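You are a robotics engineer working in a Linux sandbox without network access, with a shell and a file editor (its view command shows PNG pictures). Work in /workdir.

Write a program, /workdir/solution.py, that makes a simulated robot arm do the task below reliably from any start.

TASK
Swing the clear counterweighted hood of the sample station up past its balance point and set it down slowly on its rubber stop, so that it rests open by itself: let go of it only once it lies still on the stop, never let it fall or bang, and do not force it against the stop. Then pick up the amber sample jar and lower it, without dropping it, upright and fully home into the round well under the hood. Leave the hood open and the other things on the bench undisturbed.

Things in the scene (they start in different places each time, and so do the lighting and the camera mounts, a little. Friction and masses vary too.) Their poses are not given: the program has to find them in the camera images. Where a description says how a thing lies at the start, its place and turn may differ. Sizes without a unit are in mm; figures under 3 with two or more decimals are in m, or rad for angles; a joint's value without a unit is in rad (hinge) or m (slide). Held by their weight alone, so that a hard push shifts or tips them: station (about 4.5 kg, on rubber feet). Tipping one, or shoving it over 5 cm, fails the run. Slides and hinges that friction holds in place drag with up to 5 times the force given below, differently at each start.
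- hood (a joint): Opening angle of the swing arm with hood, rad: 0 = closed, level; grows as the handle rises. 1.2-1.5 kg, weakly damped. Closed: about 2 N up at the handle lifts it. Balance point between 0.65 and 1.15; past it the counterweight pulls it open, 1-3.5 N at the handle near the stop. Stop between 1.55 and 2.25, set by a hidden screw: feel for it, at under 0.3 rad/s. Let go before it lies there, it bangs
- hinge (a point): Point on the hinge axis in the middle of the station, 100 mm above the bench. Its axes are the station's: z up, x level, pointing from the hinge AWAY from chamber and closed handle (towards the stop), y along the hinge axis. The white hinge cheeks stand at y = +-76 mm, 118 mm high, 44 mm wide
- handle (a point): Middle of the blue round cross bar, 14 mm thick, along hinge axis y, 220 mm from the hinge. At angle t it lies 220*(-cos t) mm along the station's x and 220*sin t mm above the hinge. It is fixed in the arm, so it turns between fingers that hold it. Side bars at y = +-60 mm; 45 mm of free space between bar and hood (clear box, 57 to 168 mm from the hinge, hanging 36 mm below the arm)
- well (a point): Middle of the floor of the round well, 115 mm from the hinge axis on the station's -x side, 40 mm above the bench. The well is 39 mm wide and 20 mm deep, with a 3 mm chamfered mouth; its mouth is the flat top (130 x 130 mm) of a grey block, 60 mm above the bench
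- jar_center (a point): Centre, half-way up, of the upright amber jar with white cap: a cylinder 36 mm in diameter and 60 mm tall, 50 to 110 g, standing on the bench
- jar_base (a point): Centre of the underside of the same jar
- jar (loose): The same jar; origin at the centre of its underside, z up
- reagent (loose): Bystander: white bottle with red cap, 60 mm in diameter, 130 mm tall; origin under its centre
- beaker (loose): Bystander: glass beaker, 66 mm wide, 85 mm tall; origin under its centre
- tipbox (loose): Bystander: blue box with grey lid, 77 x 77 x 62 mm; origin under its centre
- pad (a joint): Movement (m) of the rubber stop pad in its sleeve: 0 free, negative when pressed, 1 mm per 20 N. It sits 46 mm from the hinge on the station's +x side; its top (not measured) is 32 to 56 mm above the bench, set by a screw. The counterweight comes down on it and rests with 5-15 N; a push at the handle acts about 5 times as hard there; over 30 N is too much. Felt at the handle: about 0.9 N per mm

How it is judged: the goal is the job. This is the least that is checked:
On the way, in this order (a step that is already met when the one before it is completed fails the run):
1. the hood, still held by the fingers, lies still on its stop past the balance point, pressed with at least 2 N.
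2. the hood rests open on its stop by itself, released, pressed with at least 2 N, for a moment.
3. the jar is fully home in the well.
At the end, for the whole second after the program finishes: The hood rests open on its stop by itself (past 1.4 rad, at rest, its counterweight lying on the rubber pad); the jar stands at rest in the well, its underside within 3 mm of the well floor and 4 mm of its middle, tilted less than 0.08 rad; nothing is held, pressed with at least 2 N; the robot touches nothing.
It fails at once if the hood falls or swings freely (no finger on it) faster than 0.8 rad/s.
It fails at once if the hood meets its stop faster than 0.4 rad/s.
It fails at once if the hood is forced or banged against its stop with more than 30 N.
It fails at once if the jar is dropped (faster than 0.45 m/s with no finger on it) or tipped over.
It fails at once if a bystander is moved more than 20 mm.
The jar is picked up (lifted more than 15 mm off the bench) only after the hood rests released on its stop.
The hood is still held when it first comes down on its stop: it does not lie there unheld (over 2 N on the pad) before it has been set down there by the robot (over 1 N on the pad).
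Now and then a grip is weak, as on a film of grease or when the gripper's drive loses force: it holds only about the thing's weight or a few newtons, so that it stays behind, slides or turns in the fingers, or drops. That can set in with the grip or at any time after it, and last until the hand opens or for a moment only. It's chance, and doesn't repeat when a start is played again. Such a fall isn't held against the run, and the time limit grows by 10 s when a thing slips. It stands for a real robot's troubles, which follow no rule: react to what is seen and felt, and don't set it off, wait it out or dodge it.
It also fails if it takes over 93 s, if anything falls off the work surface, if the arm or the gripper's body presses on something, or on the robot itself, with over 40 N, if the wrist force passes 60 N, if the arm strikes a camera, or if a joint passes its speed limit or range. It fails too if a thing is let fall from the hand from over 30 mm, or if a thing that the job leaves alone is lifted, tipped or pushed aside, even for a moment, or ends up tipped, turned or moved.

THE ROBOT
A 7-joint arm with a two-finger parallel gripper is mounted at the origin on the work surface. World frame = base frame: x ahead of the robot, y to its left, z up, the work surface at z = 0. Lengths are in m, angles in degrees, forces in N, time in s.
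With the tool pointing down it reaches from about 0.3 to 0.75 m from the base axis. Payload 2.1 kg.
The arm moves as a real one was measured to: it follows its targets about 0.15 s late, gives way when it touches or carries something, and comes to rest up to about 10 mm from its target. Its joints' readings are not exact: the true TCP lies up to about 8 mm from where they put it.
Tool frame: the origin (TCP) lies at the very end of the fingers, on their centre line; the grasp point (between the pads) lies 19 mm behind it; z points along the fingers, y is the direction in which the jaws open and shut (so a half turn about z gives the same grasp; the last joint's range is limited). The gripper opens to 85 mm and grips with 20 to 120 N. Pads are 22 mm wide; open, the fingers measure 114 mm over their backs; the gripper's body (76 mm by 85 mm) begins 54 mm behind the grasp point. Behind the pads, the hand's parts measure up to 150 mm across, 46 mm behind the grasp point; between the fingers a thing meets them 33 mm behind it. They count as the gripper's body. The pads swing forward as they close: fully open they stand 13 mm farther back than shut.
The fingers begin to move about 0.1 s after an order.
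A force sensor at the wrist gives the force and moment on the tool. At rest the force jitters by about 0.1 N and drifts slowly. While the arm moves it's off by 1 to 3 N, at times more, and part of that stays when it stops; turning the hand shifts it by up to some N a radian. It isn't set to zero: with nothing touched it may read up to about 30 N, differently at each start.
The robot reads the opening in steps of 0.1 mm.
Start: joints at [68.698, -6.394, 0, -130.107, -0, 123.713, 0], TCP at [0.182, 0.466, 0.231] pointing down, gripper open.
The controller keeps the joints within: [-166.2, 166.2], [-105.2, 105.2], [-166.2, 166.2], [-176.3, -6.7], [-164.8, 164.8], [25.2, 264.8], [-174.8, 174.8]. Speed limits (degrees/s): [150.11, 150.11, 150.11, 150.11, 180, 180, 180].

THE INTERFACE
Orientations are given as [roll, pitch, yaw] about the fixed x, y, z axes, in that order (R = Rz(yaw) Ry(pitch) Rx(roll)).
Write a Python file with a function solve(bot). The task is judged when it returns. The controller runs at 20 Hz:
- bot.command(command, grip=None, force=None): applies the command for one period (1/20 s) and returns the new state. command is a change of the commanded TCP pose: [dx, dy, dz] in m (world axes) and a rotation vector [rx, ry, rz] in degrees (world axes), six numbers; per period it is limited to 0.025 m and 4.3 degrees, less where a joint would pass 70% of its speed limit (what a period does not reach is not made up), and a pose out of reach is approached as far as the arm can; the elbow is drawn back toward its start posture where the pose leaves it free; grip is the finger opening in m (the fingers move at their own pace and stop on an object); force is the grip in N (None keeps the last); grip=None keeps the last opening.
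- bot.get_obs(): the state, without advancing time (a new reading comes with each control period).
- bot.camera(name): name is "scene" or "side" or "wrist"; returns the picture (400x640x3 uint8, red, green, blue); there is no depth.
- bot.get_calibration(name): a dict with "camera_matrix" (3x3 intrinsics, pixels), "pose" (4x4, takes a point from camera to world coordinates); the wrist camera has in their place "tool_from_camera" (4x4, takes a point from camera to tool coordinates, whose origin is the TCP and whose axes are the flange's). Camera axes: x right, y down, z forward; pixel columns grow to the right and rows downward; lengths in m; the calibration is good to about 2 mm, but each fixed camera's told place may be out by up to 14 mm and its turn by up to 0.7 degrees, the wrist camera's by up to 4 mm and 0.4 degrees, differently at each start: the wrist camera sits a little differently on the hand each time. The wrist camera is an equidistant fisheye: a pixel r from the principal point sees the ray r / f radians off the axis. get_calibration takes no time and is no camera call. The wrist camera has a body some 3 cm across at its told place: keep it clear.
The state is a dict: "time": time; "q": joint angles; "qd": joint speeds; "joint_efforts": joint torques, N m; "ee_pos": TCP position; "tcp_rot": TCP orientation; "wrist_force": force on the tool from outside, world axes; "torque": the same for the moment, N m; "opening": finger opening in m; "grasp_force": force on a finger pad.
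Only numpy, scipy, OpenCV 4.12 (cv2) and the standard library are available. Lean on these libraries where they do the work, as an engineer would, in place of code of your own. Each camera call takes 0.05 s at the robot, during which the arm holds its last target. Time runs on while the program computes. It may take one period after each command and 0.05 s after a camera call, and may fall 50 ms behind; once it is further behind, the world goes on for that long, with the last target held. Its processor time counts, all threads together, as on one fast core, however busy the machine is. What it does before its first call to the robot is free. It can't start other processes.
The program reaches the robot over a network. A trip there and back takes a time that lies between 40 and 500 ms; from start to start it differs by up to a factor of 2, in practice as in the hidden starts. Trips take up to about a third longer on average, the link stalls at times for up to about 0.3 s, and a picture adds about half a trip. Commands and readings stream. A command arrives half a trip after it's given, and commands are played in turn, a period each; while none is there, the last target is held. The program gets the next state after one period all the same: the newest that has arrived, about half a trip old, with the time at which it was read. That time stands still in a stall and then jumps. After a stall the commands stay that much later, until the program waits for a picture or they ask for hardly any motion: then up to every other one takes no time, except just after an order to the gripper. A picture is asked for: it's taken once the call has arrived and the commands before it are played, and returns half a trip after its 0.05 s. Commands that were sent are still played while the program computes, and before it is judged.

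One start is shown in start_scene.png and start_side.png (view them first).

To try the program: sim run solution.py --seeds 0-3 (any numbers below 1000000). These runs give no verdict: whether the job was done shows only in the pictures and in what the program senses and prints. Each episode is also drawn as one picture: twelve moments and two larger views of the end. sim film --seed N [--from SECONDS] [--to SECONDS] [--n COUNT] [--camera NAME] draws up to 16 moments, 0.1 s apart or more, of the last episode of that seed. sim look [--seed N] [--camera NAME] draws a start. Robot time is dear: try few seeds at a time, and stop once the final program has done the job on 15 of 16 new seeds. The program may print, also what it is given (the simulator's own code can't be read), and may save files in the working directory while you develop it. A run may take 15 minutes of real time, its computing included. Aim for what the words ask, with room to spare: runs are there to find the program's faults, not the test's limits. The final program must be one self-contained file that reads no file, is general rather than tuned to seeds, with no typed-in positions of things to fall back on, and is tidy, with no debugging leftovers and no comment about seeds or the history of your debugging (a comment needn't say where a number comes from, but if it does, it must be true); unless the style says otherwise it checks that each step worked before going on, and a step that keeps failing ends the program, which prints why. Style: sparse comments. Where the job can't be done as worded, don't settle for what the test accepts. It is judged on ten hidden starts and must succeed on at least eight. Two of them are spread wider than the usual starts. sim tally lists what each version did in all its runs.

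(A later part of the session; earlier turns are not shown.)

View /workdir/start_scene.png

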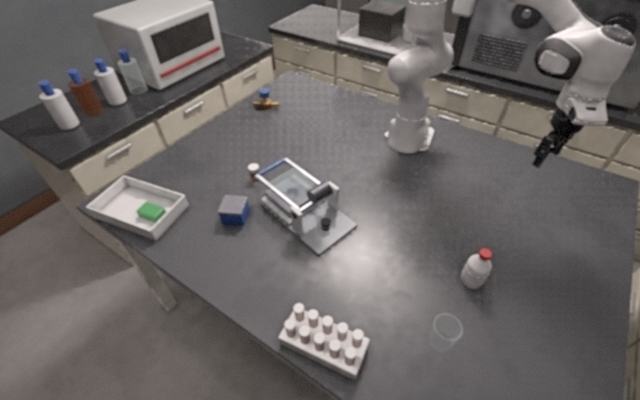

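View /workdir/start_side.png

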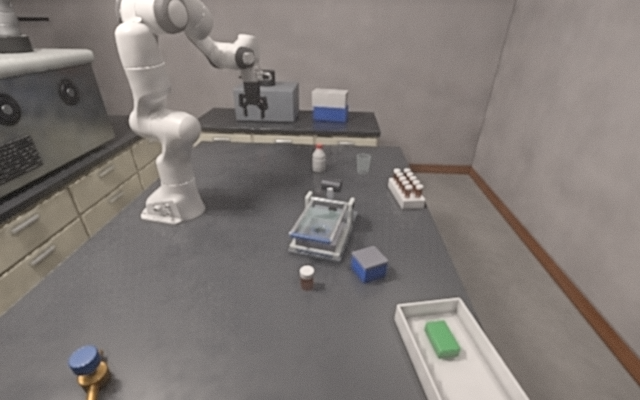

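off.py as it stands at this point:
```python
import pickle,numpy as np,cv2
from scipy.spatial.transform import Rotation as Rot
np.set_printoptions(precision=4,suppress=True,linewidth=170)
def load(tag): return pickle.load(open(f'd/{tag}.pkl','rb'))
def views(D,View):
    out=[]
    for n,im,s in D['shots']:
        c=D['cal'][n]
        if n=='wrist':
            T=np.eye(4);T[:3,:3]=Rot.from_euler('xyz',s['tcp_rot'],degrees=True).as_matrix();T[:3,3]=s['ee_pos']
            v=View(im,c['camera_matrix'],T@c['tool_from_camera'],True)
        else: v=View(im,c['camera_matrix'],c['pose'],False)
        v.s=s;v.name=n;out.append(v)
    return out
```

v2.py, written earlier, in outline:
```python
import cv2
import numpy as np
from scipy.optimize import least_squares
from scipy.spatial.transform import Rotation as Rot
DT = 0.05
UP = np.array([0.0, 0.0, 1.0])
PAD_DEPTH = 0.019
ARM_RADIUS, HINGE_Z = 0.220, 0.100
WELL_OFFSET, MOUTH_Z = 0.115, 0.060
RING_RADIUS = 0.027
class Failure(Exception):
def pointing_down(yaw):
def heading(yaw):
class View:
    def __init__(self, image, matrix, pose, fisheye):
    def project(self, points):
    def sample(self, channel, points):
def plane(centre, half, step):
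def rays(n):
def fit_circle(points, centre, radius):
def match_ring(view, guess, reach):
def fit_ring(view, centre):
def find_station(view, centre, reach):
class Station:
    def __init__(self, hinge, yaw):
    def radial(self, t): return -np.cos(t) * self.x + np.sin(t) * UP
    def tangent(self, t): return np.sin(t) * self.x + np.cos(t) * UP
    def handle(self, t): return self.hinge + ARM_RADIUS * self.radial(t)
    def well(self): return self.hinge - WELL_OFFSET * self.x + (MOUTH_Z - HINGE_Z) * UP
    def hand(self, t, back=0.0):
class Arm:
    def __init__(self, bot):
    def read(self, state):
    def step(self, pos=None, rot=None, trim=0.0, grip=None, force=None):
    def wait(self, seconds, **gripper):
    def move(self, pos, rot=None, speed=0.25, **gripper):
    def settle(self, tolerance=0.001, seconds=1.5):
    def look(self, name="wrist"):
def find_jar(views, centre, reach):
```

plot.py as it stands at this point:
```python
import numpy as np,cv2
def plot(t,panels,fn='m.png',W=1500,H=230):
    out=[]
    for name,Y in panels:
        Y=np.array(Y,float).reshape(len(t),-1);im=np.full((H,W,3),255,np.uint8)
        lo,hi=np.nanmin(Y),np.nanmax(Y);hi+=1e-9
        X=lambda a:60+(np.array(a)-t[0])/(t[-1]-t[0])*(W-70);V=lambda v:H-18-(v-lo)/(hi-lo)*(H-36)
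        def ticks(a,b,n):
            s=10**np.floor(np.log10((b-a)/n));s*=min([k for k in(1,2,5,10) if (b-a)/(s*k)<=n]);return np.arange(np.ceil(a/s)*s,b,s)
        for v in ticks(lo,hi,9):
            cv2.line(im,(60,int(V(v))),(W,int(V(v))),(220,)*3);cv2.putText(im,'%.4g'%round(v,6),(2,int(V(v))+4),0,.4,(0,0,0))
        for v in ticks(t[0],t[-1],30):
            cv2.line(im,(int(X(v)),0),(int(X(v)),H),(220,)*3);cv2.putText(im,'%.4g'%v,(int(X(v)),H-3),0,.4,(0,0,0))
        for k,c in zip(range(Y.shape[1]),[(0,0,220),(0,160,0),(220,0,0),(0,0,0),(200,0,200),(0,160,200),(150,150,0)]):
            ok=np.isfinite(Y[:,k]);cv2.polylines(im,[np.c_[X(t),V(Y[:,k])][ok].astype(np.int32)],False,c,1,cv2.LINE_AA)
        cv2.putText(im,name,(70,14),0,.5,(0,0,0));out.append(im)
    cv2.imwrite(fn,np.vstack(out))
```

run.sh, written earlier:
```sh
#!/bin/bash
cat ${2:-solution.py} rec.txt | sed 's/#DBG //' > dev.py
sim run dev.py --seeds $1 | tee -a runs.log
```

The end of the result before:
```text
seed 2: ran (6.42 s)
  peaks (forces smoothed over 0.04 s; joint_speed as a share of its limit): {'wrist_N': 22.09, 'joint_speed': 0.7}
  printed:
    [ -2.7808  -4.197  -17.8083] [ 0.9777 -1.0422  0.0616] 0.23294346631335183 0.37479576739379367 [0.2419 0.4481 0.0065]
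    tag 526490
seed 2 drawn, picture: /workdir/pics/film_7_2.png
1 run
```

```bash
cd /workdir; cat > t4.py <<'E'
from off import *
from v2 import *
from plot import plot
P=[]
for tag in '852015 477450 709180 380830'.split():
    D=load(tag);L=D['log'];a=np.array(D['dbg'])
    t=np.array([l[2]['time'] for l in L]);F=np.array([l[2]['wrist_force'] for l in L]);M=np.array([l[2]['torque'] for l in L]);p=np.array([l[2]['ee_pos'] for l in L])
    R=Rot.from_euler('xyz',[l[2]['tcp_rot'] for l in L],degrees=True)
    s=np.where((t>a[-1,0]-14)&(t<=a[-1,0]))[0];F-=F[s[-4:]].mean(0);M-=M[s[-4:]].mean(0)
    Ft=-R.inv().apply(F)[s,1];My=-R.inv().apply(M)[s,0]*-1*-1
    My=R.inv().apply(M)[s,0]*-1
    m=(My+.265*Ft)/.22
    tr=np.cumsum(np.r_[0,np.sum(np.diff(p[s],axis=0)*-R[s[1:]].as_matrix()[:,:,1],1)]);tr=(tr-tr[-20])*1000
    plot(t[s],[('Ft, m/.22, G, M/.265, travel',np.c_[Ft,m,Ft+m,-My/.265,tr.clip(-6,2)])],H=380);P.append(cv2.imread('m.png'))
    for v in views(D,View):
        if v.name=='wrist' and v.s['opening']<.02:
            row=v.blue[170:200,250:340].mean(0);w=(row>row.max()/2).sum();c=250+np.where(row>row.max()/2)[0].mean()
            print(tag,w,c,'z in tool', 14/(w/316.57)*np.cos(np.radians(17.8-2.6))-143.8)
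cv2.imwrite('m.png',np.vstack(P))
E
python3 t4.py
```

View /workdir/m.png

```text
852015 37 294.0 z in tool -28.20719450888123
852015 33 295.0 z in tool -14.1959453584426
477450 34 285.5 z in tool -18.007829318488405
477450 32 285.5 z in tool -10.145818650893915
709180 32 289.40625 z in tool -10.145818650893915
709180 32 291.5 z in tool -10.145818650893915
380830 34 291.5 z in tool -18.007829318488405
380830 32 292.5 z in tool -10.145818650893915
```

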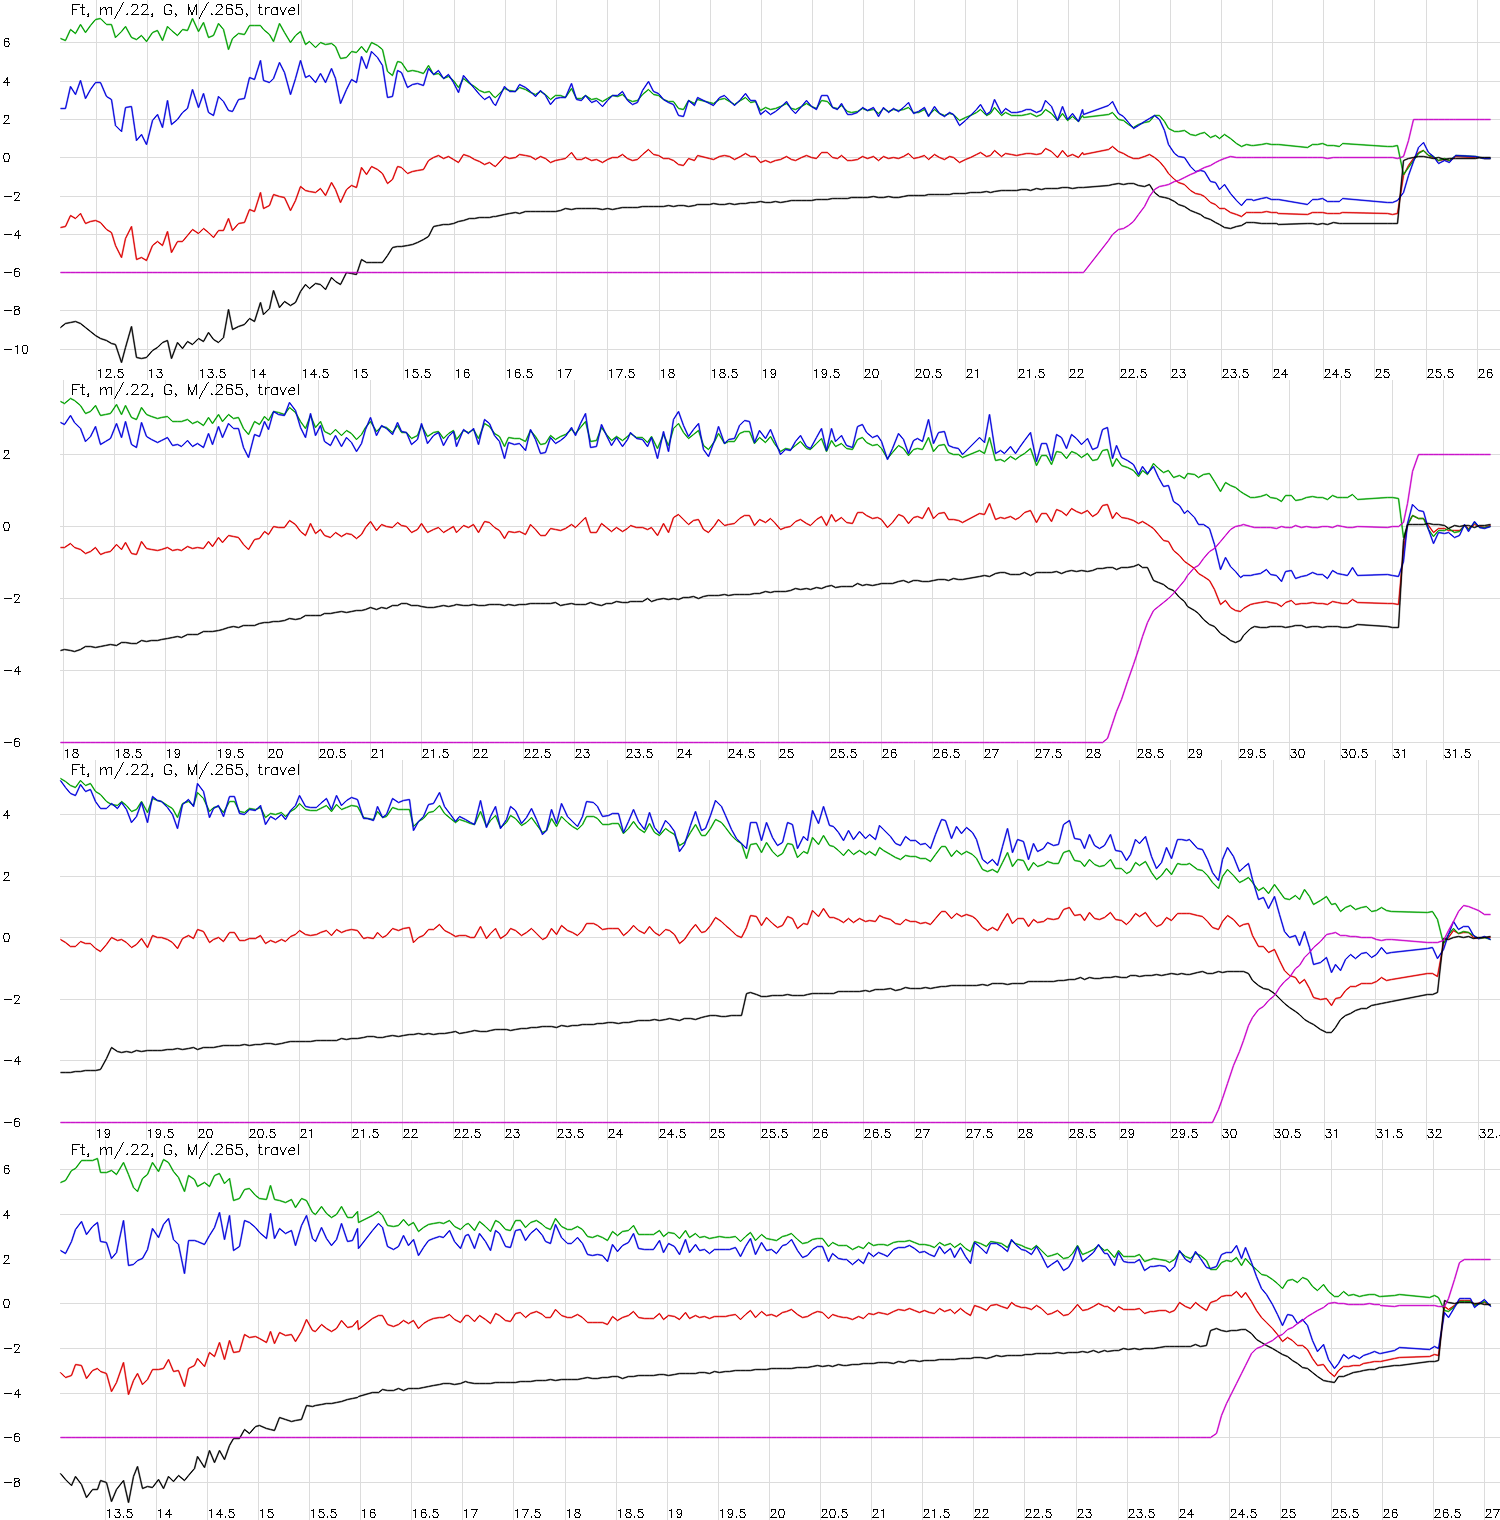

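```bash
cd /workdir; cat > solution.py <<'E'
"""Open the station's hood onto its stop, then set the amber jar into the well."""
import cv2
import numpy as np
from scipy.optimize import least_squares
from scipy.spatial.transform import Rotation as Rot

DT = 0.05
UP = np.array([0.0, 0.0, 1.0])
LEVEL = np.array([1.0, 1.0, 0.0])

HINGE_Z, HANDLE_RADIUS, BAR = 0.100, 0.220, 0.014
WELL_OFFSET, MOUTH_Z, WELL_DEPTH, CHAMFER = 0.115, 0.060, 0.020, 0.003
RING_RADIUS, BLOCK_HALF = 0.027, 0.065  # a blue ring marks the mouth of the well
JAR_RADIUS, JAR_HEIGHT, AMBER_HEIGHT = 0.018, 0.060, 0.044

WORKSPACE, WORKSPACE_HALF = np.array([0.5, 0.0, 0.0]), 0.54
VIEWPOINTS = [(0.50, -0.10), (0.60, -0.20), (0.42, -0.25), (0.56, 0.15)]
SAFE_Z = 0.39

BAR_DEPTH = 0.021  # of the handle behind the fingertips
SENSOR_LEVER = 0.26  # from the handle to the point that the wrist moment refers to
START_TILT = 0.52
SWING_RATE, FEEL_RATE = 0.25, 0.042  # rad/s
FEEL_FROM, FEEL_TO = 1.44, 2.40
SEATED_LOAD = 2.2  # N at the handle, about 10 N on the pad
JAR_GRASP_Z = 0.033  # of the fingertips above the jar's base


class Failure(Exception):
    pass


def heading(yaw):
    return np.stack([np.cos(yaw), np.sin(yaw), 0 * yaw], axis=-1)


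def pointing_down(yaw):
    return Rot.from_euler("xyz", [np.pi, 0, yaw])


def at_height(point, z):
    return np.array([point[0], point[1], z])


def beyond(value, band):
    return value - np.clip(value, -band, band)


def plane(centre, half, step):
    n = round(half / step)
    x, y = np.meshgrid(np.arange(-n, n + 1) * step, np.arange(-n, n + 1) * step)
    return centre + np.dstack([x, y, 0 * x])


class Station:
    def __init__(self, hinge, yaw):
        self.hinge, self.yaw = hinge, yaw
        self.x, self.y = heading(yaw), heading(yaw + np.pi / 2)
        self.mouth = at_height(hinge - WELL_OFFSET * self.x, MOUTH_Z)

    def radial(self, angle):
        return -np.cos(angle) * self.x + np.sin(angle) * UP

    def tangent(self, angle):
        return np.sin(angle) * self.x + np.cos(angle) * UP

    def handle(self, angle):
        return self.hinge + HANDLE_RADIUS * self.radial(angle)

    def hand(self, angle, standoff=0.0):
        """Tool pose at the handle: leaning at first, then pointing at the hinge."""
        tilt = np.logaddexp(0, 10 * (angle - np.pi / 2 + START_TILT)) / 10 - START_TILT
        rot = Rot.from_rotvec(tilt * self.y) * pointing_down(self.yaw - np.pi / 2)
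        return self.handle(angle) + rot.apply([0, 0, BAR_DEPTH - standoff]), rot

    def support_z(self, point):
        local = np.array([self.x, self.y]) @ (point - self.mouth)
        return MOUTH_Z if np.abs(local).max() < BLOCK_HALF else 0.0


# Vision

class View:
    """A wrist picture and the pose it was taken from."""

    def __init__(self, image, matrix, pose):
        self.focal, self.centre = np.diag(matrix)[:2], matrix[:2, 2]
        self.axes, self.eye = pose[:3, :3], pose[:3, 3]
        coarse = image[::8, ::8].reshape(-1, 3) + 1.0
        tint = np.median(coarse / coarse.mean(1, keepdims=True), axis=0)
        r, g, b = cv2.split((image / tint).astype(np.float32))
        self.grey = (r + g + b) / 3
        self.blue = (b - (r + g) / 2) / (self.grey + 10)
        self.red = cv2.GaussianBlur((r - g) / (self.grey + 30), (0, 0), 0.7)

    def project(self, points):
        p = (points - self.eye) @ self.axes
        r = np.hypot(p[..., :1], p[..., 1:2]) + 1e-9
        return p[..., :2] / r * np.arctan2(r, p[..., 2:]) * self.focal + self.centre

    def rays(self, pixels):
        d = (pixels - self.centre) / self.focal
        a = np.linalg.norm(d, axis=1, keepdims=True)
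        return np.hstack([d * np.sinc(a / np.pi), np.cos(a)]) @ self.axes.T

    def sample(self, channel, points):
        pixels = self.project(points).astype(np.float32)
        return cv2.remap(channel, pixels, None, cv2.INTER_LINEAR, borderMode=cv2.BORDER_REPLICATE)


def match_ring(view, guess, reach):
    half = 36
    grid = plane(guess, reach + half * 0.001, 0.001)
    r = np.linalg.norm(plane(np.zeros(3), half * 0.001, 0.001), axis=2)
    ring = (np.abs(r - RING_RADIUS) < 0.003).astype(np.float32)
    blue = view.sample(view.blue, grid).clip(0, 0.3)
    _, score, _, (col, row) = cv2.minMaxLoc(cv2.matchTemplate(blue, ring, cv2.TM_CCOEFF_NORMED))
    return score, grid[row + half, col + half]


def find_ring(view, guess):
    """Centre of the ring, which may be partly hidden, at the height of the guess."""
    score, centre = match_ring(view, guess, 0.022)
    if score < 0.35:
        return None
    outward = heading(np.linspace(0, 2 * np.pi, 60, endpoint=False))
    radii = RING_RADIUS + np.linspace(-0.007, 0.007, 57)
    for _ in range(2):
        blue = view.sample(view.blue, centre + outward[:, None] * radii[:, None])
        floor = np.maximum(blue[:, :4].mean(1), blue[:, -4:].mean(1))[:, None]
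        contrast = blue.max(1, keepdims=True) - floor
        seen = contrast[:, 0] > max(0.05, 0.4 * np.percentile(contrast, 85))
        if seen.sum() < 15:
            return None
        weight = ((blue - floor)[seen] / contrast[seen] - 0.3).clip(0, 0.4)
        points = centre + outward[seen] * (weight @ radii / weight.sum(1))[:, None]
        fit = least_squares(lambda c: np.linalg.norm(points[:, :2] - c, axis=1) - RING_RADIUS,
                            centre[:2], loss="cauchy", f_scale=0.0007, x_scale=0.001)
        centre = at_height(fit.x, guess[2])
    return centre


def find_station(view, centre, reach):
    """The closed station: a blue bar with the blue ring behind it."""
    step = max(0.001, reach / 270)
    grid = plane(at_height(centre, HINGE_Z), reach, step)
    mask = (view.sample(view.blue, grid) > 0.25).astype(np.uint8)
    mask = cv2.morphologyEx(mask, cv2.MORPH_CLOSE, np.ones((3, 3)))
    best, station = 0.45, None
    for contour in cv2.findContours(mask, cv2.RETR_EXTERNAL, cv2.CHAIN_APPROX_NONE)[0]:
        middle, size, turn = cv2.minAreaRect(contour)
        if not (0.105 < max(size) * step < 0.145 and 0.006 < min(size) * step < 0.028):
            continue
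        bar = grid[0, 0] + np.r_[middle, 0] * step
        across = np.radians(turn + 90 * (size[0] > size[1]))
        for yaw in (across, across - np.pi):
            candidate = Station(bar + HANDLE_RADIUS * heading(yaw), yaw)
            score, _ = match_ring(view, candidate.mouth, 0.015)
            if score > best:
                best, station = score, candidate
    return station


def find_hood_angle(view, station):
    angles = np.arange(-0.1, FEEL_TO + 0.1, 0.005)
    bars = np.array([station.handle(a) for a in angles])
    facing = np.sum((view.eye - bars) * (bars - station.hinge), axis=1) > 0
    along = np.linspace(-0.045, 0.045, 19)[:, None] * station.y
    cover = (view.sample(view.blue, bars[:, None] + along) > 0.25).mean(1) * facing
    if cover.max() < 0.6:
        return None
    return float(np.median(angles[cover > 0.85 * cover.max()]))


def amber_share(view, base):
    towards = view.eye - base
    side = JAR_RADIUS * heading(np.arctan2(towards[1], towards[0]) + np.linspace(-0.9, 0.9, 7))
    red = view.sample(view.red, base + side + np.array([0.014, 0.022, 0.030])[:, None, None] * UP)
    return np.mean((red > 0.08) & (red < 0.55))


def find_jar(views, centre, reach):
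    """Rough base of a jar standing at the height of centre: a white disc with amber under it."""
    step, half = 0.002, 14
    grid = plane(centre + JAR_HEIGHT * UP, reach + half * step, step)
    disc = (np.linalg.norm(plane(np.zeros(3), half * step, step), axis=2) < JAR_RADIUS).astype(np.float32)
    best, found = 0.4, None
    for view in views:
        scores = cv2.matchTemplate(view.sample(view.grey, grid), disc, cv2.TM_CCOEFF_NORMED)
        for _ in range(10):
            _, score, _, (col, row) = cv2.minMaxLoc(scores)
            cv2.circle(scores, (col, row), half, 0, -1)
            base = grid[row + half, col + half] - JAR_HEIGHT * UP
            score *= score * min(1.0, 1.5 * max(amber_share(v, base) for v in views))
            if score > best:
                best, found = score, base
    return found


def amber_outline(view, base):
    count, labels, stats, middles = cv2.connectedComponentsWithStats((view.red > 0.08).astype(np.uint8))
    expected = view.project(base + 0.015 * UP)
    blobs = [(np.linalg.norm(middles[k] - expected), k) for k in range(1, count)
             if stats[k, cv2.CC_STAT_AREA] > 120]
    if not blobs or min(blobs)[0] > 70:
        return None
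    blob = (labels == min(blobs)[1]).astype(np.uint8)
    level = np.median(view.red[blob > 0]) / 2
    blob = cv2.dilate(blob, np.ones((7, 7)))
    x, y, w, h = cv2.boundingRect(blob)
    fine = cv2.resize((view.red * blob)[y:y + h, x:x + w], None, fx=4, fy=4)
    contours = cv2.findContours((fine > level).astype(np.uint8), cv2.RETR_EXTERNAL, cv2.CHAIN_APPROX_NONE)[0]
    return (max(contours, key=len)[::4, 0] + 0.5) / 4 - 0.5 + [x, y]


def fit_jar(view, base, free, height=AMBER_HEIGHT):
    """Fit an upright jar to the amber outline, moving its base along the axes named in free."""
    outline = amber_outline(view, base)
    if outline is None:
        return None
    rays = view.rays(outline)
    slope = rays[:, :2] / rays[:, 2:]
    axes = np.eye(3)[["xyz".index(name) for name in free]]

    def misfit(shift):
        p = base + shift @ axes
        low, rise = view.eye[:2] + slope * (p[2] - view.eye[2]) - p[:2], slope * height
        u = np.clip(-np.sum(low * rise, 1) / np.sum(rise * rise, 1), 0, 1)
        outside_body = np.linalg.norm(low + u[:, None] * rise, axis=1) - JAR_RADIUS
        behind_cap = JAR_RADIUS - np.linalg.norm(low + rise, axis=1)
        return 1000 * np.maximum(outside_body, behind_cap)

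    # Start from the outline's centroid, and only then discount the outliers.
    seen = view.eye[:2] + slope.mean(0) * (base[2] + height / 2 - view.eye[2])
    near = (view.eye - base)[:2] / np.linalg.norm((view.eye - base)[:2])
    shift = axes @ np.r_[seen - 0.6 * JAR_RADIUS * near - base[:2], 0]
    for loss in ("soft_l1", "cauchy"):
        fit = least_squares(misfit, shift, loss=loss, f_scale=0.5, x_scale=0.001, max_nfev=30)
        shift = fit.x
    #DBG print('   fit', free, base + shift @ axes, shift, np.mean(np.abs(fit.fun) < 1.2).round(2))
    return base + shift @ axes if np.mean(np.abs(fit.fun) < 1.2) > 0.65 else None


def clear_yaw(view, base, preferred):
    """The hand's yaw that keeps the fingers farthest from anything with sharp edges."""
    grid = plane(base + 0.05 * UP, 0.11, 0.001)
    edges = cv2.Canny(view.sample(view.grey, grid).clip(0, 255).astype(np.uint8), 35, 70)
    points = (grid[edges > 0] - base) * LEVEL
    points = points[np.linalg.norm(points, axis=1) > 0.034]
    yaws = np.arctan2(base[1], base[0]) + np.radians(np.arange(-40, 136, 5))
    across = beyond(points @ heading(yaws).T, 0.02)
    along = beyond(points @ heading(yaws + np.pi / 2).T, 0.06)
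    crowding = np.clip(1 - np.hypot(across, along) / 0.04, 0, None).sum(0)
    return yaws[np.argmin(crowding + 8 * np.abs(yaws - preferred))]


def carry_height(views, start, end):
    """Height of the jar's base on the way: low, unless the tall red-capped bottle may be near."""
    grid = plane(at_height(WORKSPACE, 0.125), WORKSPACE_HALF, 0.004)
    caps = np.vstack([grid[view.sample(view.red, grid) > 0.65] for view in views])
    path = np.linspace(start, end, 20)
    clear = len(caps) and np.linalg.norm((caps[:, None] - path) * LEVEL, axis=2).min() > 0.09
    return 0.10 if clear else 0.15


# Motion

class Arm:
    """Follows a goal pose; trimming removes the error that joint friction leaves."""

    def __init__(self, bot):
        self.bot = bot
        self.lens = bot.get_calibration("wrist")
        self.time = None
        self.read(bot.get_obs())
        self.goal, self.goal_rot = self.pos, self.rot

    def read(self, state):
        self.fresh, self.time = state["time"] != self.time, state["time"]
        self.pos = np.array(state["ee_pos"])
        self.rot = Rot.from_euler("xyz", state["tcp_rot"], degrees=True)
        self.force, self.torque = np.array(state["wrist_force"]), np.array(state["torque"])
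        self.opening = state["opening"]

    def step(self, pos=None, rot=None, trim=None, **gripper):
        pos = self.goal if pos is None else pos
        rot = self.goal_rot if rot is None else rot
        shift, turn = pos - self.goal, (rot * self.goal_rot.inv()).as_rotvec()
        if trim is not None and self.fresh:
            shift = shift + 0.1 * trim * np.clip(self.goal - self.pos, -0.008, 0.008)
            turn = turn + 0.05 * (self.goal_rot * self.rot.inv()).as_rotvec()
        self.goal, self.goal_rot = pos, rot
        self.read(self.bot.command(np.r_[shift, np.degrees(turn)], **gripper))

    def wait(self, seconds, **gripper):
        self.step(**gripper)
        for _ in range(round(seconds / DT) - 1):
            self.step()

    def average(self, reading, count=5):
        values = []
        while len(values) < count:
            self.step()
            if self.fresh:
                values.append(reading())
        return np.mean(values, axis=0)

    def move(self, pos, rot=None, speed=0.25, **gripper):
        start, start_rot = self.goal, self.goal_rot
        turn = np.zeros(3) if rot is None else (rot * start_rot.inv()).as_rotvec()
        distance = np.linalg.norm(pos - start)
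        count = 2 + int(max(distance / speed, 2.5 * distance ** 0.5, np.linalg.norm(turn) / 0.8) / DT)
        for u in np.arange(1, count + 1) / count:
            u = u * u * (3 - 2 * u)
            self.step(start + u * (pos - start), Rot.from_rotvec(u * turn) * start_rot, **gripper)
            gripper = {}

    def settle(self, tolerance, axes=np.ones(3)):
        self.wait(0.3)
        for _ in range(30):
            if np.linalg.norm((self.goal - self.pos) * axes) < tolerance:
                break
            self.step(trim=axes)

    def lower(self, target, speed):
        """Descend without ever reversing, since a reversal throws the arm sideways. False if blocked."""
        rest, rate = self.force, 0.0
        for _ in range(200):
            gap = self.pos[2] - target[2]
            blocked = self.force[2] - rest[2] > 10
            if gap < 0.002 or blocked:
                break
            rate = min(rate + 0.015, speed, 0.004 + 1.8 * gap)
            self.step(at_height(target, self.goal[2] - rate * DT), trim=LEVEL)
        self.goal = at_height(target, self.pos[2])
        return gap < 0.002

    def close_on(self, width, force):
        """Close gently; True if something of about that width is held."""
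        for grip in np.arange(self.opening, width - 0.004, -0.0025):
            self.step(grip=grip, force=force)
        self.wait(0.45, grip=0.0)
        return abs(self.average(lambda: self.opening, 2) - width) < 0.005

    def look(self):
        image = self.bot.camera("wrist")
        self.read(self.bot.get_obs())
        tool = np.eye(4)
        tool[:3, :3], tool[:3, 3] = self.rot.as_matrix(), self.pos
        return View(image, self.lens["camera_matrix"], tool @ self.lens["tool_from_camera"])


def survey(arm, views, find, what):
    """Look down from one viewpoint after another until find(views) has an answer."""
    found = find(views) if views else None
    for spot in VIEWPOINTS:
        if found is None:
            arm.move(at_height(spot, SAFE_Z), pointing_down(0), speed=0.3)
            arm.wait(0.4)
            views.append(arm.look())
            found = find(views)
    if found is None:
        raise Failure(f"cannot find {what}")
    return found


# The hood

class HandleLost(Exception):
    pass


class Swing:
    """Guides the gripped handle along its arc, giving way to forces across the arc."""

    def __init__(self, arm, station, angle, zero):
        self.arm, self.station, self.angle, self.zero = arm, station, angle, zero
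        self.offset = np.zeros(3)

    def advance(self, rate):
        arm, station = self.arm, self.station
        self.angle += rate * DT
        across = np.array([station.radial(self.angle), station.y])
        strain = across @ (arm.force - self.zero)
        self.offset += 0.001 * DT * beyond(strain, 2.5) @ across
        pos, rot = station.hand(self.angle)
        arm.step(pos + self.offset, rot)
        #DBG DBG.append((arm.time, self.angle, self.pull(), self.moment(), *strain, arm.opening, arm.bot.get_obs()['grasp_force']))
        if arm.opening < BAR / 2 or np.abs(strain).max() > 25:
            raise HandleLost

    def moment(self):
        """The wrist moment as a force at the handle: a quiet signal of a first touch."""
        return -self.arm.torque @ self.station.y / SENSOR_LEVER

    def pull(self):
        """The hood's pull at the handle, counting the twist that the pads carry."""
        along = self.arm.force @ self.station.tangent(self.angle)
        return along + (along - self.moment()) * SENSOR_LEVER / HANDLE_RADIUS

    def turn_to(self, angle):
        rate, direction = 0.0, np.sign(angle - self.angle)
        while (left := direction * (angle - self.angle)) > 0:
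            rate = min(rate + 0.02, SWING_RATE, FEEL_RATE + 1.2 * left)
            self.advance(direction * rate)

    def feel_touch(self):
        """Creep on until the load changes; returns the pull just before that."""
        pulls, moments = [], []
        while self.angle < FEEL_TO:
            self.advance(FEEL_RATE if self.arm.fresh else 0.0)
            if self.arm.fresh:
                pulls.append(self.pull())
                moments.append(self.moment())
            if len(pulls) > 10:
                free = np.median(pulls[-28:-7])
                if (np.median(moments[-16:-6]) - max(moments[-2:]) > 0.35
                        or free - np.mean(pulls[-4:]) > 2.0):
                    return free
        raise Failure("felt no stop within the hood's range")

    def set_down(self):
        """Return once the stop carries the hood, and the hood has lain still on it."""
        while True:
            free = self.feel_touch()
            for _ in range(5):
                self.arm.wait(0.35)
                load = free - self.arm.average(self.pull)
                #DBG print('  load', self.arm.time, round(self.angle, 3), round(load, 2))
                if load > SEATED_LOAD:
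                    self.arm.wait(0.7)
                    self.advance(0.0)
                    return
                if load < 0.6:
                    break
                for _ in range(3):
                    self.advance(FEEL_RATE)


def face_handle(arm, station, angle):
    """From a standoff at angle, find the handle and move round to face it."""
    for _ in range(4):
        seen = find_hood_angle(arm.look(), station)
        if seen is not None and abs(seen - angle) < 0.15:
            return seen
        if seen is None:
            seen = 0.0 if angle < 1.1 else 1.9 if angle < 1.6 else 1.0
        for via in np.linspace(angle, seen, 2 + int(abs(seen - angle) / 0.7))[1:]:
            arm.move(*station.hand(via, 0.085))
        arm.wait(0.4)
        angle = seen
    raise Failure("cannot see the handle")


def open_hood(arm, station):
    """Returns the station, located more closely."""
    angle = 0.0
    for _ in range(4):
        if angle < 0.15:
            angle = 0.0
            arm.move(*station.hand(angle, 0.085))
            arm.settle(0.004)
            station = find_station(arm.look(), station.handle(0), 0.11) or station
        elif angle > FEEL_FROM:
            angle -= 0.015  # so that closing lifts the hood off the stop rather than pressing it
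        arm.move(*station.hand(angle, 0.04), grip=0.045)
        arm.move(*station.hand(angle), speed=0.06)
        arm.settle(0.002)
        swing = Swing(arm, station, angle, arm.average(lambda: arm.force, 3))
        try:
            if not arm.close_on(BAR, 25):
                raise HandleLost
            #DBG print('held', arm.time); arm.look()
            swing.turn_to(max(FEEL_FROM, angle - 0.1))
            swing.set_down()
            #DBG print('down', arm.time, swing.offset); arm.look()
            seated = True
        except HandleLost:
            print("lost the handle")
            seated = False
        arm.wait(0.6, grip=0.045)
        arm.move(*station.hand(swing.angle, 0.085), speed=0.1)
        arm.wait(0.4, grip=0.085)
        angle = face_handle(arm, station, swing.angle)
        #DBG print('angle', arm.time, angle, swing.angle)
        if seated and angle > FEEL_FROM and abs(angle - swing.angle) < 0.12:
            return station
    raise Failure("could not set the hood down on its stop")


# The jar

class Hold:
    """Where the jar's base sits in the hand, and the height that the bench seems to have."""

    def __init__(self, arm, base, bench_z):
        self.arm, self.bench_z = arm, bench_z
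        self.offset = arm.rot.inv().apply(base - arm.pos)

    def base(self):
        return self.arm.pos + self.arm.rot.apply(self.offset)

    def tool_for(self, base):
        return base - self.arm.goal_rot.apply(self.offset)

    def check(self, view):
        """How far the jar has slid down since the last check; None if it is gone."""
        held = self.arm.opening > 1.5 * JAR_RADIUS
        base = fit_jar(view, self.base(), "z") if held else None
        if held and base is None:
            base = fit_jar(view, self.base(), "xyz")
        if base is None:
            return 0.0 if held else None
        slid = np.linalg.norm(base - self.base())
        if slid > 0.003:
            self.offset = self.arm.rot.inv().apply(base - self.arm.pos)
        return slid


def approach_jar(arm, station, base):
    """Get above the jar from safe height and turn the fingers clear of its neighbours."""
    if base[2] > 0:
        arm.move(at_height(base, SAFE_Z), pointing_down(station.yaw))
        return base
    yaw = min(station.yaw, np.arctan2(base[1], base[0]) + 2.3)
    over = at_height(base + 0.035 * heading(yaw), 0.21)
    if (arm.goal - station.hinge) @ station.x > -0.13 and arm.goal[2] > 0.3:
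        arm.move(at_height(station.mouth - 0.03 * station.x, SAFE_Z), pointing_down(yaw - 0.8))
    arm.move(over, pointing_down(yaw))
    arm.wait(0.35)
    view = arm.look()
    closer = find_jar([view], base, 0.06)
    base = base if closer is None else closer
    yaw = clear_yaw(view, base, yaw)
    #DBG print('yaw', yaw, station.yaw, closer)
    arm.move(base + 0.11 * UP, pointing_down(yaw))
    return base


def pick_jar(arm, base):
    """Grip the jar under the hand and lift it a little. None, with the hand clear, if that fails."""
    support_z = base[2]
    if np.linalg.norm(arm.goal - base - 0.11 * UP) > 0.001:
        arm.move(base + 0.11 * UP)
    arm.wait(0.35, grip=0.064)
    base = fit_jar(arm.look(), base, "xyz")
    if base is None or abs(base[2] - support_z) > 0.025:
        return None
    base[2] = np.clip(base[2], support_z - 0.008, support_z + 0.014)
    if arm.lower(base + JAR_GRASP_Z * UP, 0.07):
        arm.settle(0.002, LEVEL)
        if arm.close_on(2 * JAR_RADIUS, 60):
            gripped = fit_jar(arm.look(), base, "xy")
            hold = Hold(arm, base if gripped is None else gripped, base[2] - support_z)
            start = arm.goal
            arm.move(start + 0.022 * UP)
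            arm.wait(0.3)
            slid = hold.check(arm.look())
            #DBG print('lifted', arm.time, hold.offset, slid, hold.base())
            if slid is not None and slid < 0.005:
                return hold
            print("the jar slips")
            arm.lower(start if slid is None else hold.tool_for(at_height(hold.base(), base[2])), 0.02)
    arm.wait(0.5, grip=0.064)
    arm.move(at_height(arm.goal, support_z + 0.11))
    return None


def press_home(arm, hold, mouth):
    """Lower the jar into the well, yielding sideways to its walls. True if it reaches the floor."""
    zero = arm.average(lambda: arm.force, 4)
    aim, pressing = hold.tool_for(mouth), 0
    for _ in range(160):
        force = arm.force - zero
        above_floor = hold.base()[2] - (mouth[2] - WELL_DEPTH)
        pressing = pressing + 1 if force[2] > 5 else 0
        if above_floor < -0.007 or pressing > (4 if above_floor < 0.007 else 30):
            break
        entered = above_floor < WELL_DEPTH - CHAMFER
        off_centre = np.linalg.norm((aim - arm.pos) * LEVEL) > 0.0012
        rate = 0.014 if entered else 0.004 if off_centre and force[2] < 2 else 0.009
        rate *= np.clip((9 - force[2]) / 6, -0.5, 1)
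        aim = aim + 0.0012 * DT * beyond(force, 0.7) * LEVEL
        arm.step(at_height(aim, arm.goal[2] - rate * DT), trim=LEVEL)
        #DBG INS.append((arm.time, *force, *(1000 * (arm.pos - hold.tool_for(mouth))[:2]), 1000 * above_floor))
    arm.goal = at_height(arm.goal, arm.pos[2])
    #DBG print('press', arm.time, above_floor, force, aim - hold.tool_for(mouth))
    return above_floor < 0.007


def insert_jar(arm, hold, mouth):
    """Seat the held jar in the well. False if it has left the hand."""
    for _ in range(4):
        for height, speed in ((0.032, 0.04), (0.009, 0.018)):
            arm.lower(hold.tool_for(mouth + height * UP), speed)
            arm.wait(0.2)
            view = arm.look()
            if hold.check(view) is None:
                return False
            ring = find_ring(view, mouth)
            #DBG print('ring', arm.time, ring, hold.base() - mouth)
            mouth = mouth if ring is None else ring
        if ring is not None and press_home(arm, hold, mouth):
            return True
        print("the jar did not go in")
        arm.move(hold.tool_for(mouth + 0.055 * UP), speed=0.05)
        arm.wait(0.3)
    raise Failure("the jar does not go into the well")


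def jar_is_home(view, mouth):
    ring = find_ring(view, mouth)
    if ring is None:
        return False
    jar = fit_jar(view, ring - CHAMFER * UP, "xy", AMBER_HEIGHT - WELL_DEPTH + CHAMFER)
    return jar is not None and np.linalg.norm((jar - ring) * LEVEL) < 0.004


def locate_jar(station, views):
    base = find_jar(views[-1:], station.mouth, BLOCK_HALF)
    if base is not None and station.support_z(base) > 0:
        return base
    return find_jar(views, WORKSPACE, WORKSPACE_HALF)


def place_jar(arm, station, views):
    base = survey(arm, views, lambda seen: find_jar(seen, WORKSPACE, WORKSPACE_HALF), "the jar")
    for _ in range(3):
        base = approach_jar(arm, station, base)
        for _ in range(3):
            if (hold := pick_jar(arm, base)) is not None:
                break
        else:
            raise Failure("cannot get a firm grip on the jar")
        mouth = station.mouth + hold.bench_z * UP
        height = hold.bench_z + carry_height(views, base, mouth)
        arm.move(hold.tool_for(at_height(hold.base(), height)), speed=0.12)
        upright = pointing_down(station.yaw)
        arm.move(at_height(mouth, height) - upright.apply(hold.offset), upright, speed=0.14)
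        arm.wait(0.25)
        insert_jar(arm, hold, mouth)
        #DBG arm.look()
        arm.wait(0.6, grip=0.06)
        arm.move(at_height(arm.goal, mouth[2] + 0.075), speed=0.1)
        arm.wait(0.35, grip=0.085)
        if jar_is_home(arm.look(), mouth):
            return
        print("the jar is not in the well")
        arm.move(at_height(station.mouth - 0.06 * station.x, SAFE_Z))
        arm.wait(0.4)
        base = survey(arm, [arm.look()], lambda seen: locate_jar(station, seen), "the jar standing upright")
    raise Failure("could not place the jar")


def solve(bot):
    arm = Arm(bot)
    views = []
    try:
        station = survey(arm, views, lambda seen: find_station(seen[-1], WORKSPACE, WORKSPACE_HALF),
                         "the station")
        station = open_hood(arm, station)
        views.append(arm.look())
        place_jar(arm, station, views)
        print("done: the hood is open and the jar is in the well")
    except Failure as reason:
        print(f"stopped: {reason}")
E
sed -i 's/^DBG=\[\]/DBG=[];INS=[]/; s/dbg=DBG/dbg=DBG,ins=INS/' rec.txt
./run.sh 5-7
```

```text
seed 5: ran (69.96 s, 0.19 s of it while the program computed)
  peaks (forces smoothed over 0.04 s; joint_speed as a share of its limit): {'wrist_N': 10.41, 'joint_speed': 0.49}
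  printed:
    held 9.925
      load 34.075 2.129 1.45
      load 34.8333 2.135 1.88
      load 35.5833 2.142 2.4
    down 36.3333 [-0.007   0.0005  0.0108]
    angle 38.8 2.100000000000002 2.141562568566279
    yaw 1.396875744768989 1.4288992423318942 None
       fit xyz [ 0.4987 -0.4031 -0.0009] [ 0.0047  0.0109 -0.0009] 1.0
       fit xy [ 0.5009 -0.4023 -0.0009] [0.0022 0.0007] 0.89
       fit z [ 0.5087 -0.4085  0.0157] [0.0001] 0.79
    lifted 47.9333 [0.0015 0.0004 0.0323] 9.959313762647817e-05 [ 0.5087 -0.4085  0.0156]
       fit z [ 0.5719 -0.0791  0.0908] [0.0003] 0.9
    ring 51.7833 [ 0.5697 -0.0766  0.0591] [ 0.0039 -0.0027  0.0315]
       fit z [ 0.5687 -0.0769  0.0678] [0.0009] 0.91
    ring 53.8333 [ 0.57   -0.0758  0.0591] [-0.0011 -0.0004  0.0078]
    press 58.1333 0.019219403298536275 [-0.9391 -0.4596  9.5094] [-0.0012  0.      0.    ]
    the jar did not go in
       fit z [ 0.5667 -0.0755  0.0915] [0.0009] 0.83
    ring 60.85 [ 0.5697 -0.0762  0.0591] [-0.0034  0.0004  0.0315]
       fit z [ 0.5697 -0.0762  0.0681] [0.0009] 0.94
    ring 62.65 [ 0.57   -0.0758  0.0591] [0.     0.0001 0.0082]
    press 66.6 -0.00023485785159620826 [-2.0699  0.519   8.131 ] [-0.0003  0.      0.    ]
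       fit xy [ 0.5691 -0.0771  0.0561] [-0.0007 -0.0013] 0.96
    done: the hood is open and the jar is in the well
    tag 866939
seed 6: ran (58.24 s, 0.17 s of it while the program computed)
  peaks (forces smoothed over 0.04 s; joint_speed as a share of its limit): {'wrist_N': 21.87, 'joint_speed': 0.47}
  printed:
    held 8.775
      load 21.55 1.648 3.29
    down 22.2917 [-0.0056 -0.0021  0.004 ]
    angle 24.65 1.6125000000000016 1.648062568566281
    yaw -0.5136505520874041 1.4801364643342012 [ 0.496 -0.34   0.   ]
       fit xyz [ 0.5031 -0.3469 -0.0103] [ 0.0071 -0.0069 -0.0103] 0.98
       fit xy [ 0.5038 -0.3483 -0.008 ] [ 0.0006 -0.0014] 0.92
       fit z [ 0.5124 -0.3542  0.0059] [-0.0022] 0.86
    lifted 35.525 [-0.0011  0.0013  0.0327] 0.002216766530210367 [ 0.5124 -0.3542  0.0081]
       fit z [0.5543 0.0402 0.0851] [0.0004] 0.71
    ring 40.3583 [0.5505 0.0476 0.052 ] [-0.0007  0.0001  0.0328]
       fit z [0.551  0.0472 0.0604] [0.0013] 0.73
    ring 42.3 [0.5511 0.0482 0.052 ] [ 0.0005 -0.0005  0.0071]
    press 46.0917 0.01966615992484002 [ 0.2126 -1.0821  9.6619] [-0.    -0.001  0.   ]
    the jar did not go in
       fit z [0.5454 0.0477 0.0815] [0.0015] 0.87
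    ring 49.125 [0.552  0.0473 0.052 ] [-0.0058 -0.0006  0.028 ]
       fit z [0.5524 0.0475 0.0615] [0.0014] 0.75
    ring 50.7083 [0.5506 0.0484 0.052 ] [0.0004 0.0002 0.0082]
    press 54.8 1.446585571429626e-05 [-1.1597  0.5102  7.5456] [-0.0001  0.      0.    ]
       fit xy [0.5497 0.0468 0.049 ] [-0.0008 -0.001 ] 0.68
    done: the hood is open and the jar is in the well
    tag 206562
seed 7: ran (53.76 s, 0.18 s of it while the program computed)
  peaks (forces smoothed over 0.04 s; joint_speed as a share of its limit): {'wrist_N': 11.67, 'joint_speed': 0.49}
  printed:
    held 8.5583
      load 28.5917 1.963 2.72
    down 29.3417 [-0.003  -0.0003  0.0078]
    angle 31.7667 1.9200000000000017 1.9630625685662797
    yaw 1.101161265289027 1.3986056517741883 [ 0.53 -0.33  0.  ]
       fit xyz [ 0.5312 -0.3291 -0.0002] [ 0.0012  0.0009 -0.0002] 1.0
       fit xy [ 0.5365 -0.3306 -0.0002] [ 0.0053 -0.0014] 0.89
       fit z [ 0.5443 -0.3354  0.0165] [0.0003] 0.87
    lifted 40.7667 [0.0018 0.003  0.031 ] 0.00027741834806917914 [ 0.5443 -0.3354  0.0163]
       fit z [ 0.4544 -0.0767  0.0911] [0.0012] 0.93
    ring 44.375 [ 0.4516 -0.0657  0.0598] [ 0.003  -0.0044  0.0302]
       fit z [ 0.4503 -0.0652  0.0674] [0.0008] 0.82
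    ring 46.425 [ 0.4521 -0.0654  0.0598] [-0.0012  0.0006  0.0068]
    press 50.2917 -0.0011999021348563232 [-2.5516  0.9981  9.1743] [-0.0003  0.0001  0.    ]
       fit xy [ 0.4525 -0.0671  0.0568] [ 0.0009 -0.0014] 0.95
    done: the hood is open and the jar is in the well
    tag 062830
seed 5 drawn, picture: /workdir/pics/film_10_5.png
seed 6 drawn, picture: /workdir/pics/film_10_6.png
seed 7 drawn, picture: /workdir/pics/film_10_7.png
3 run
```

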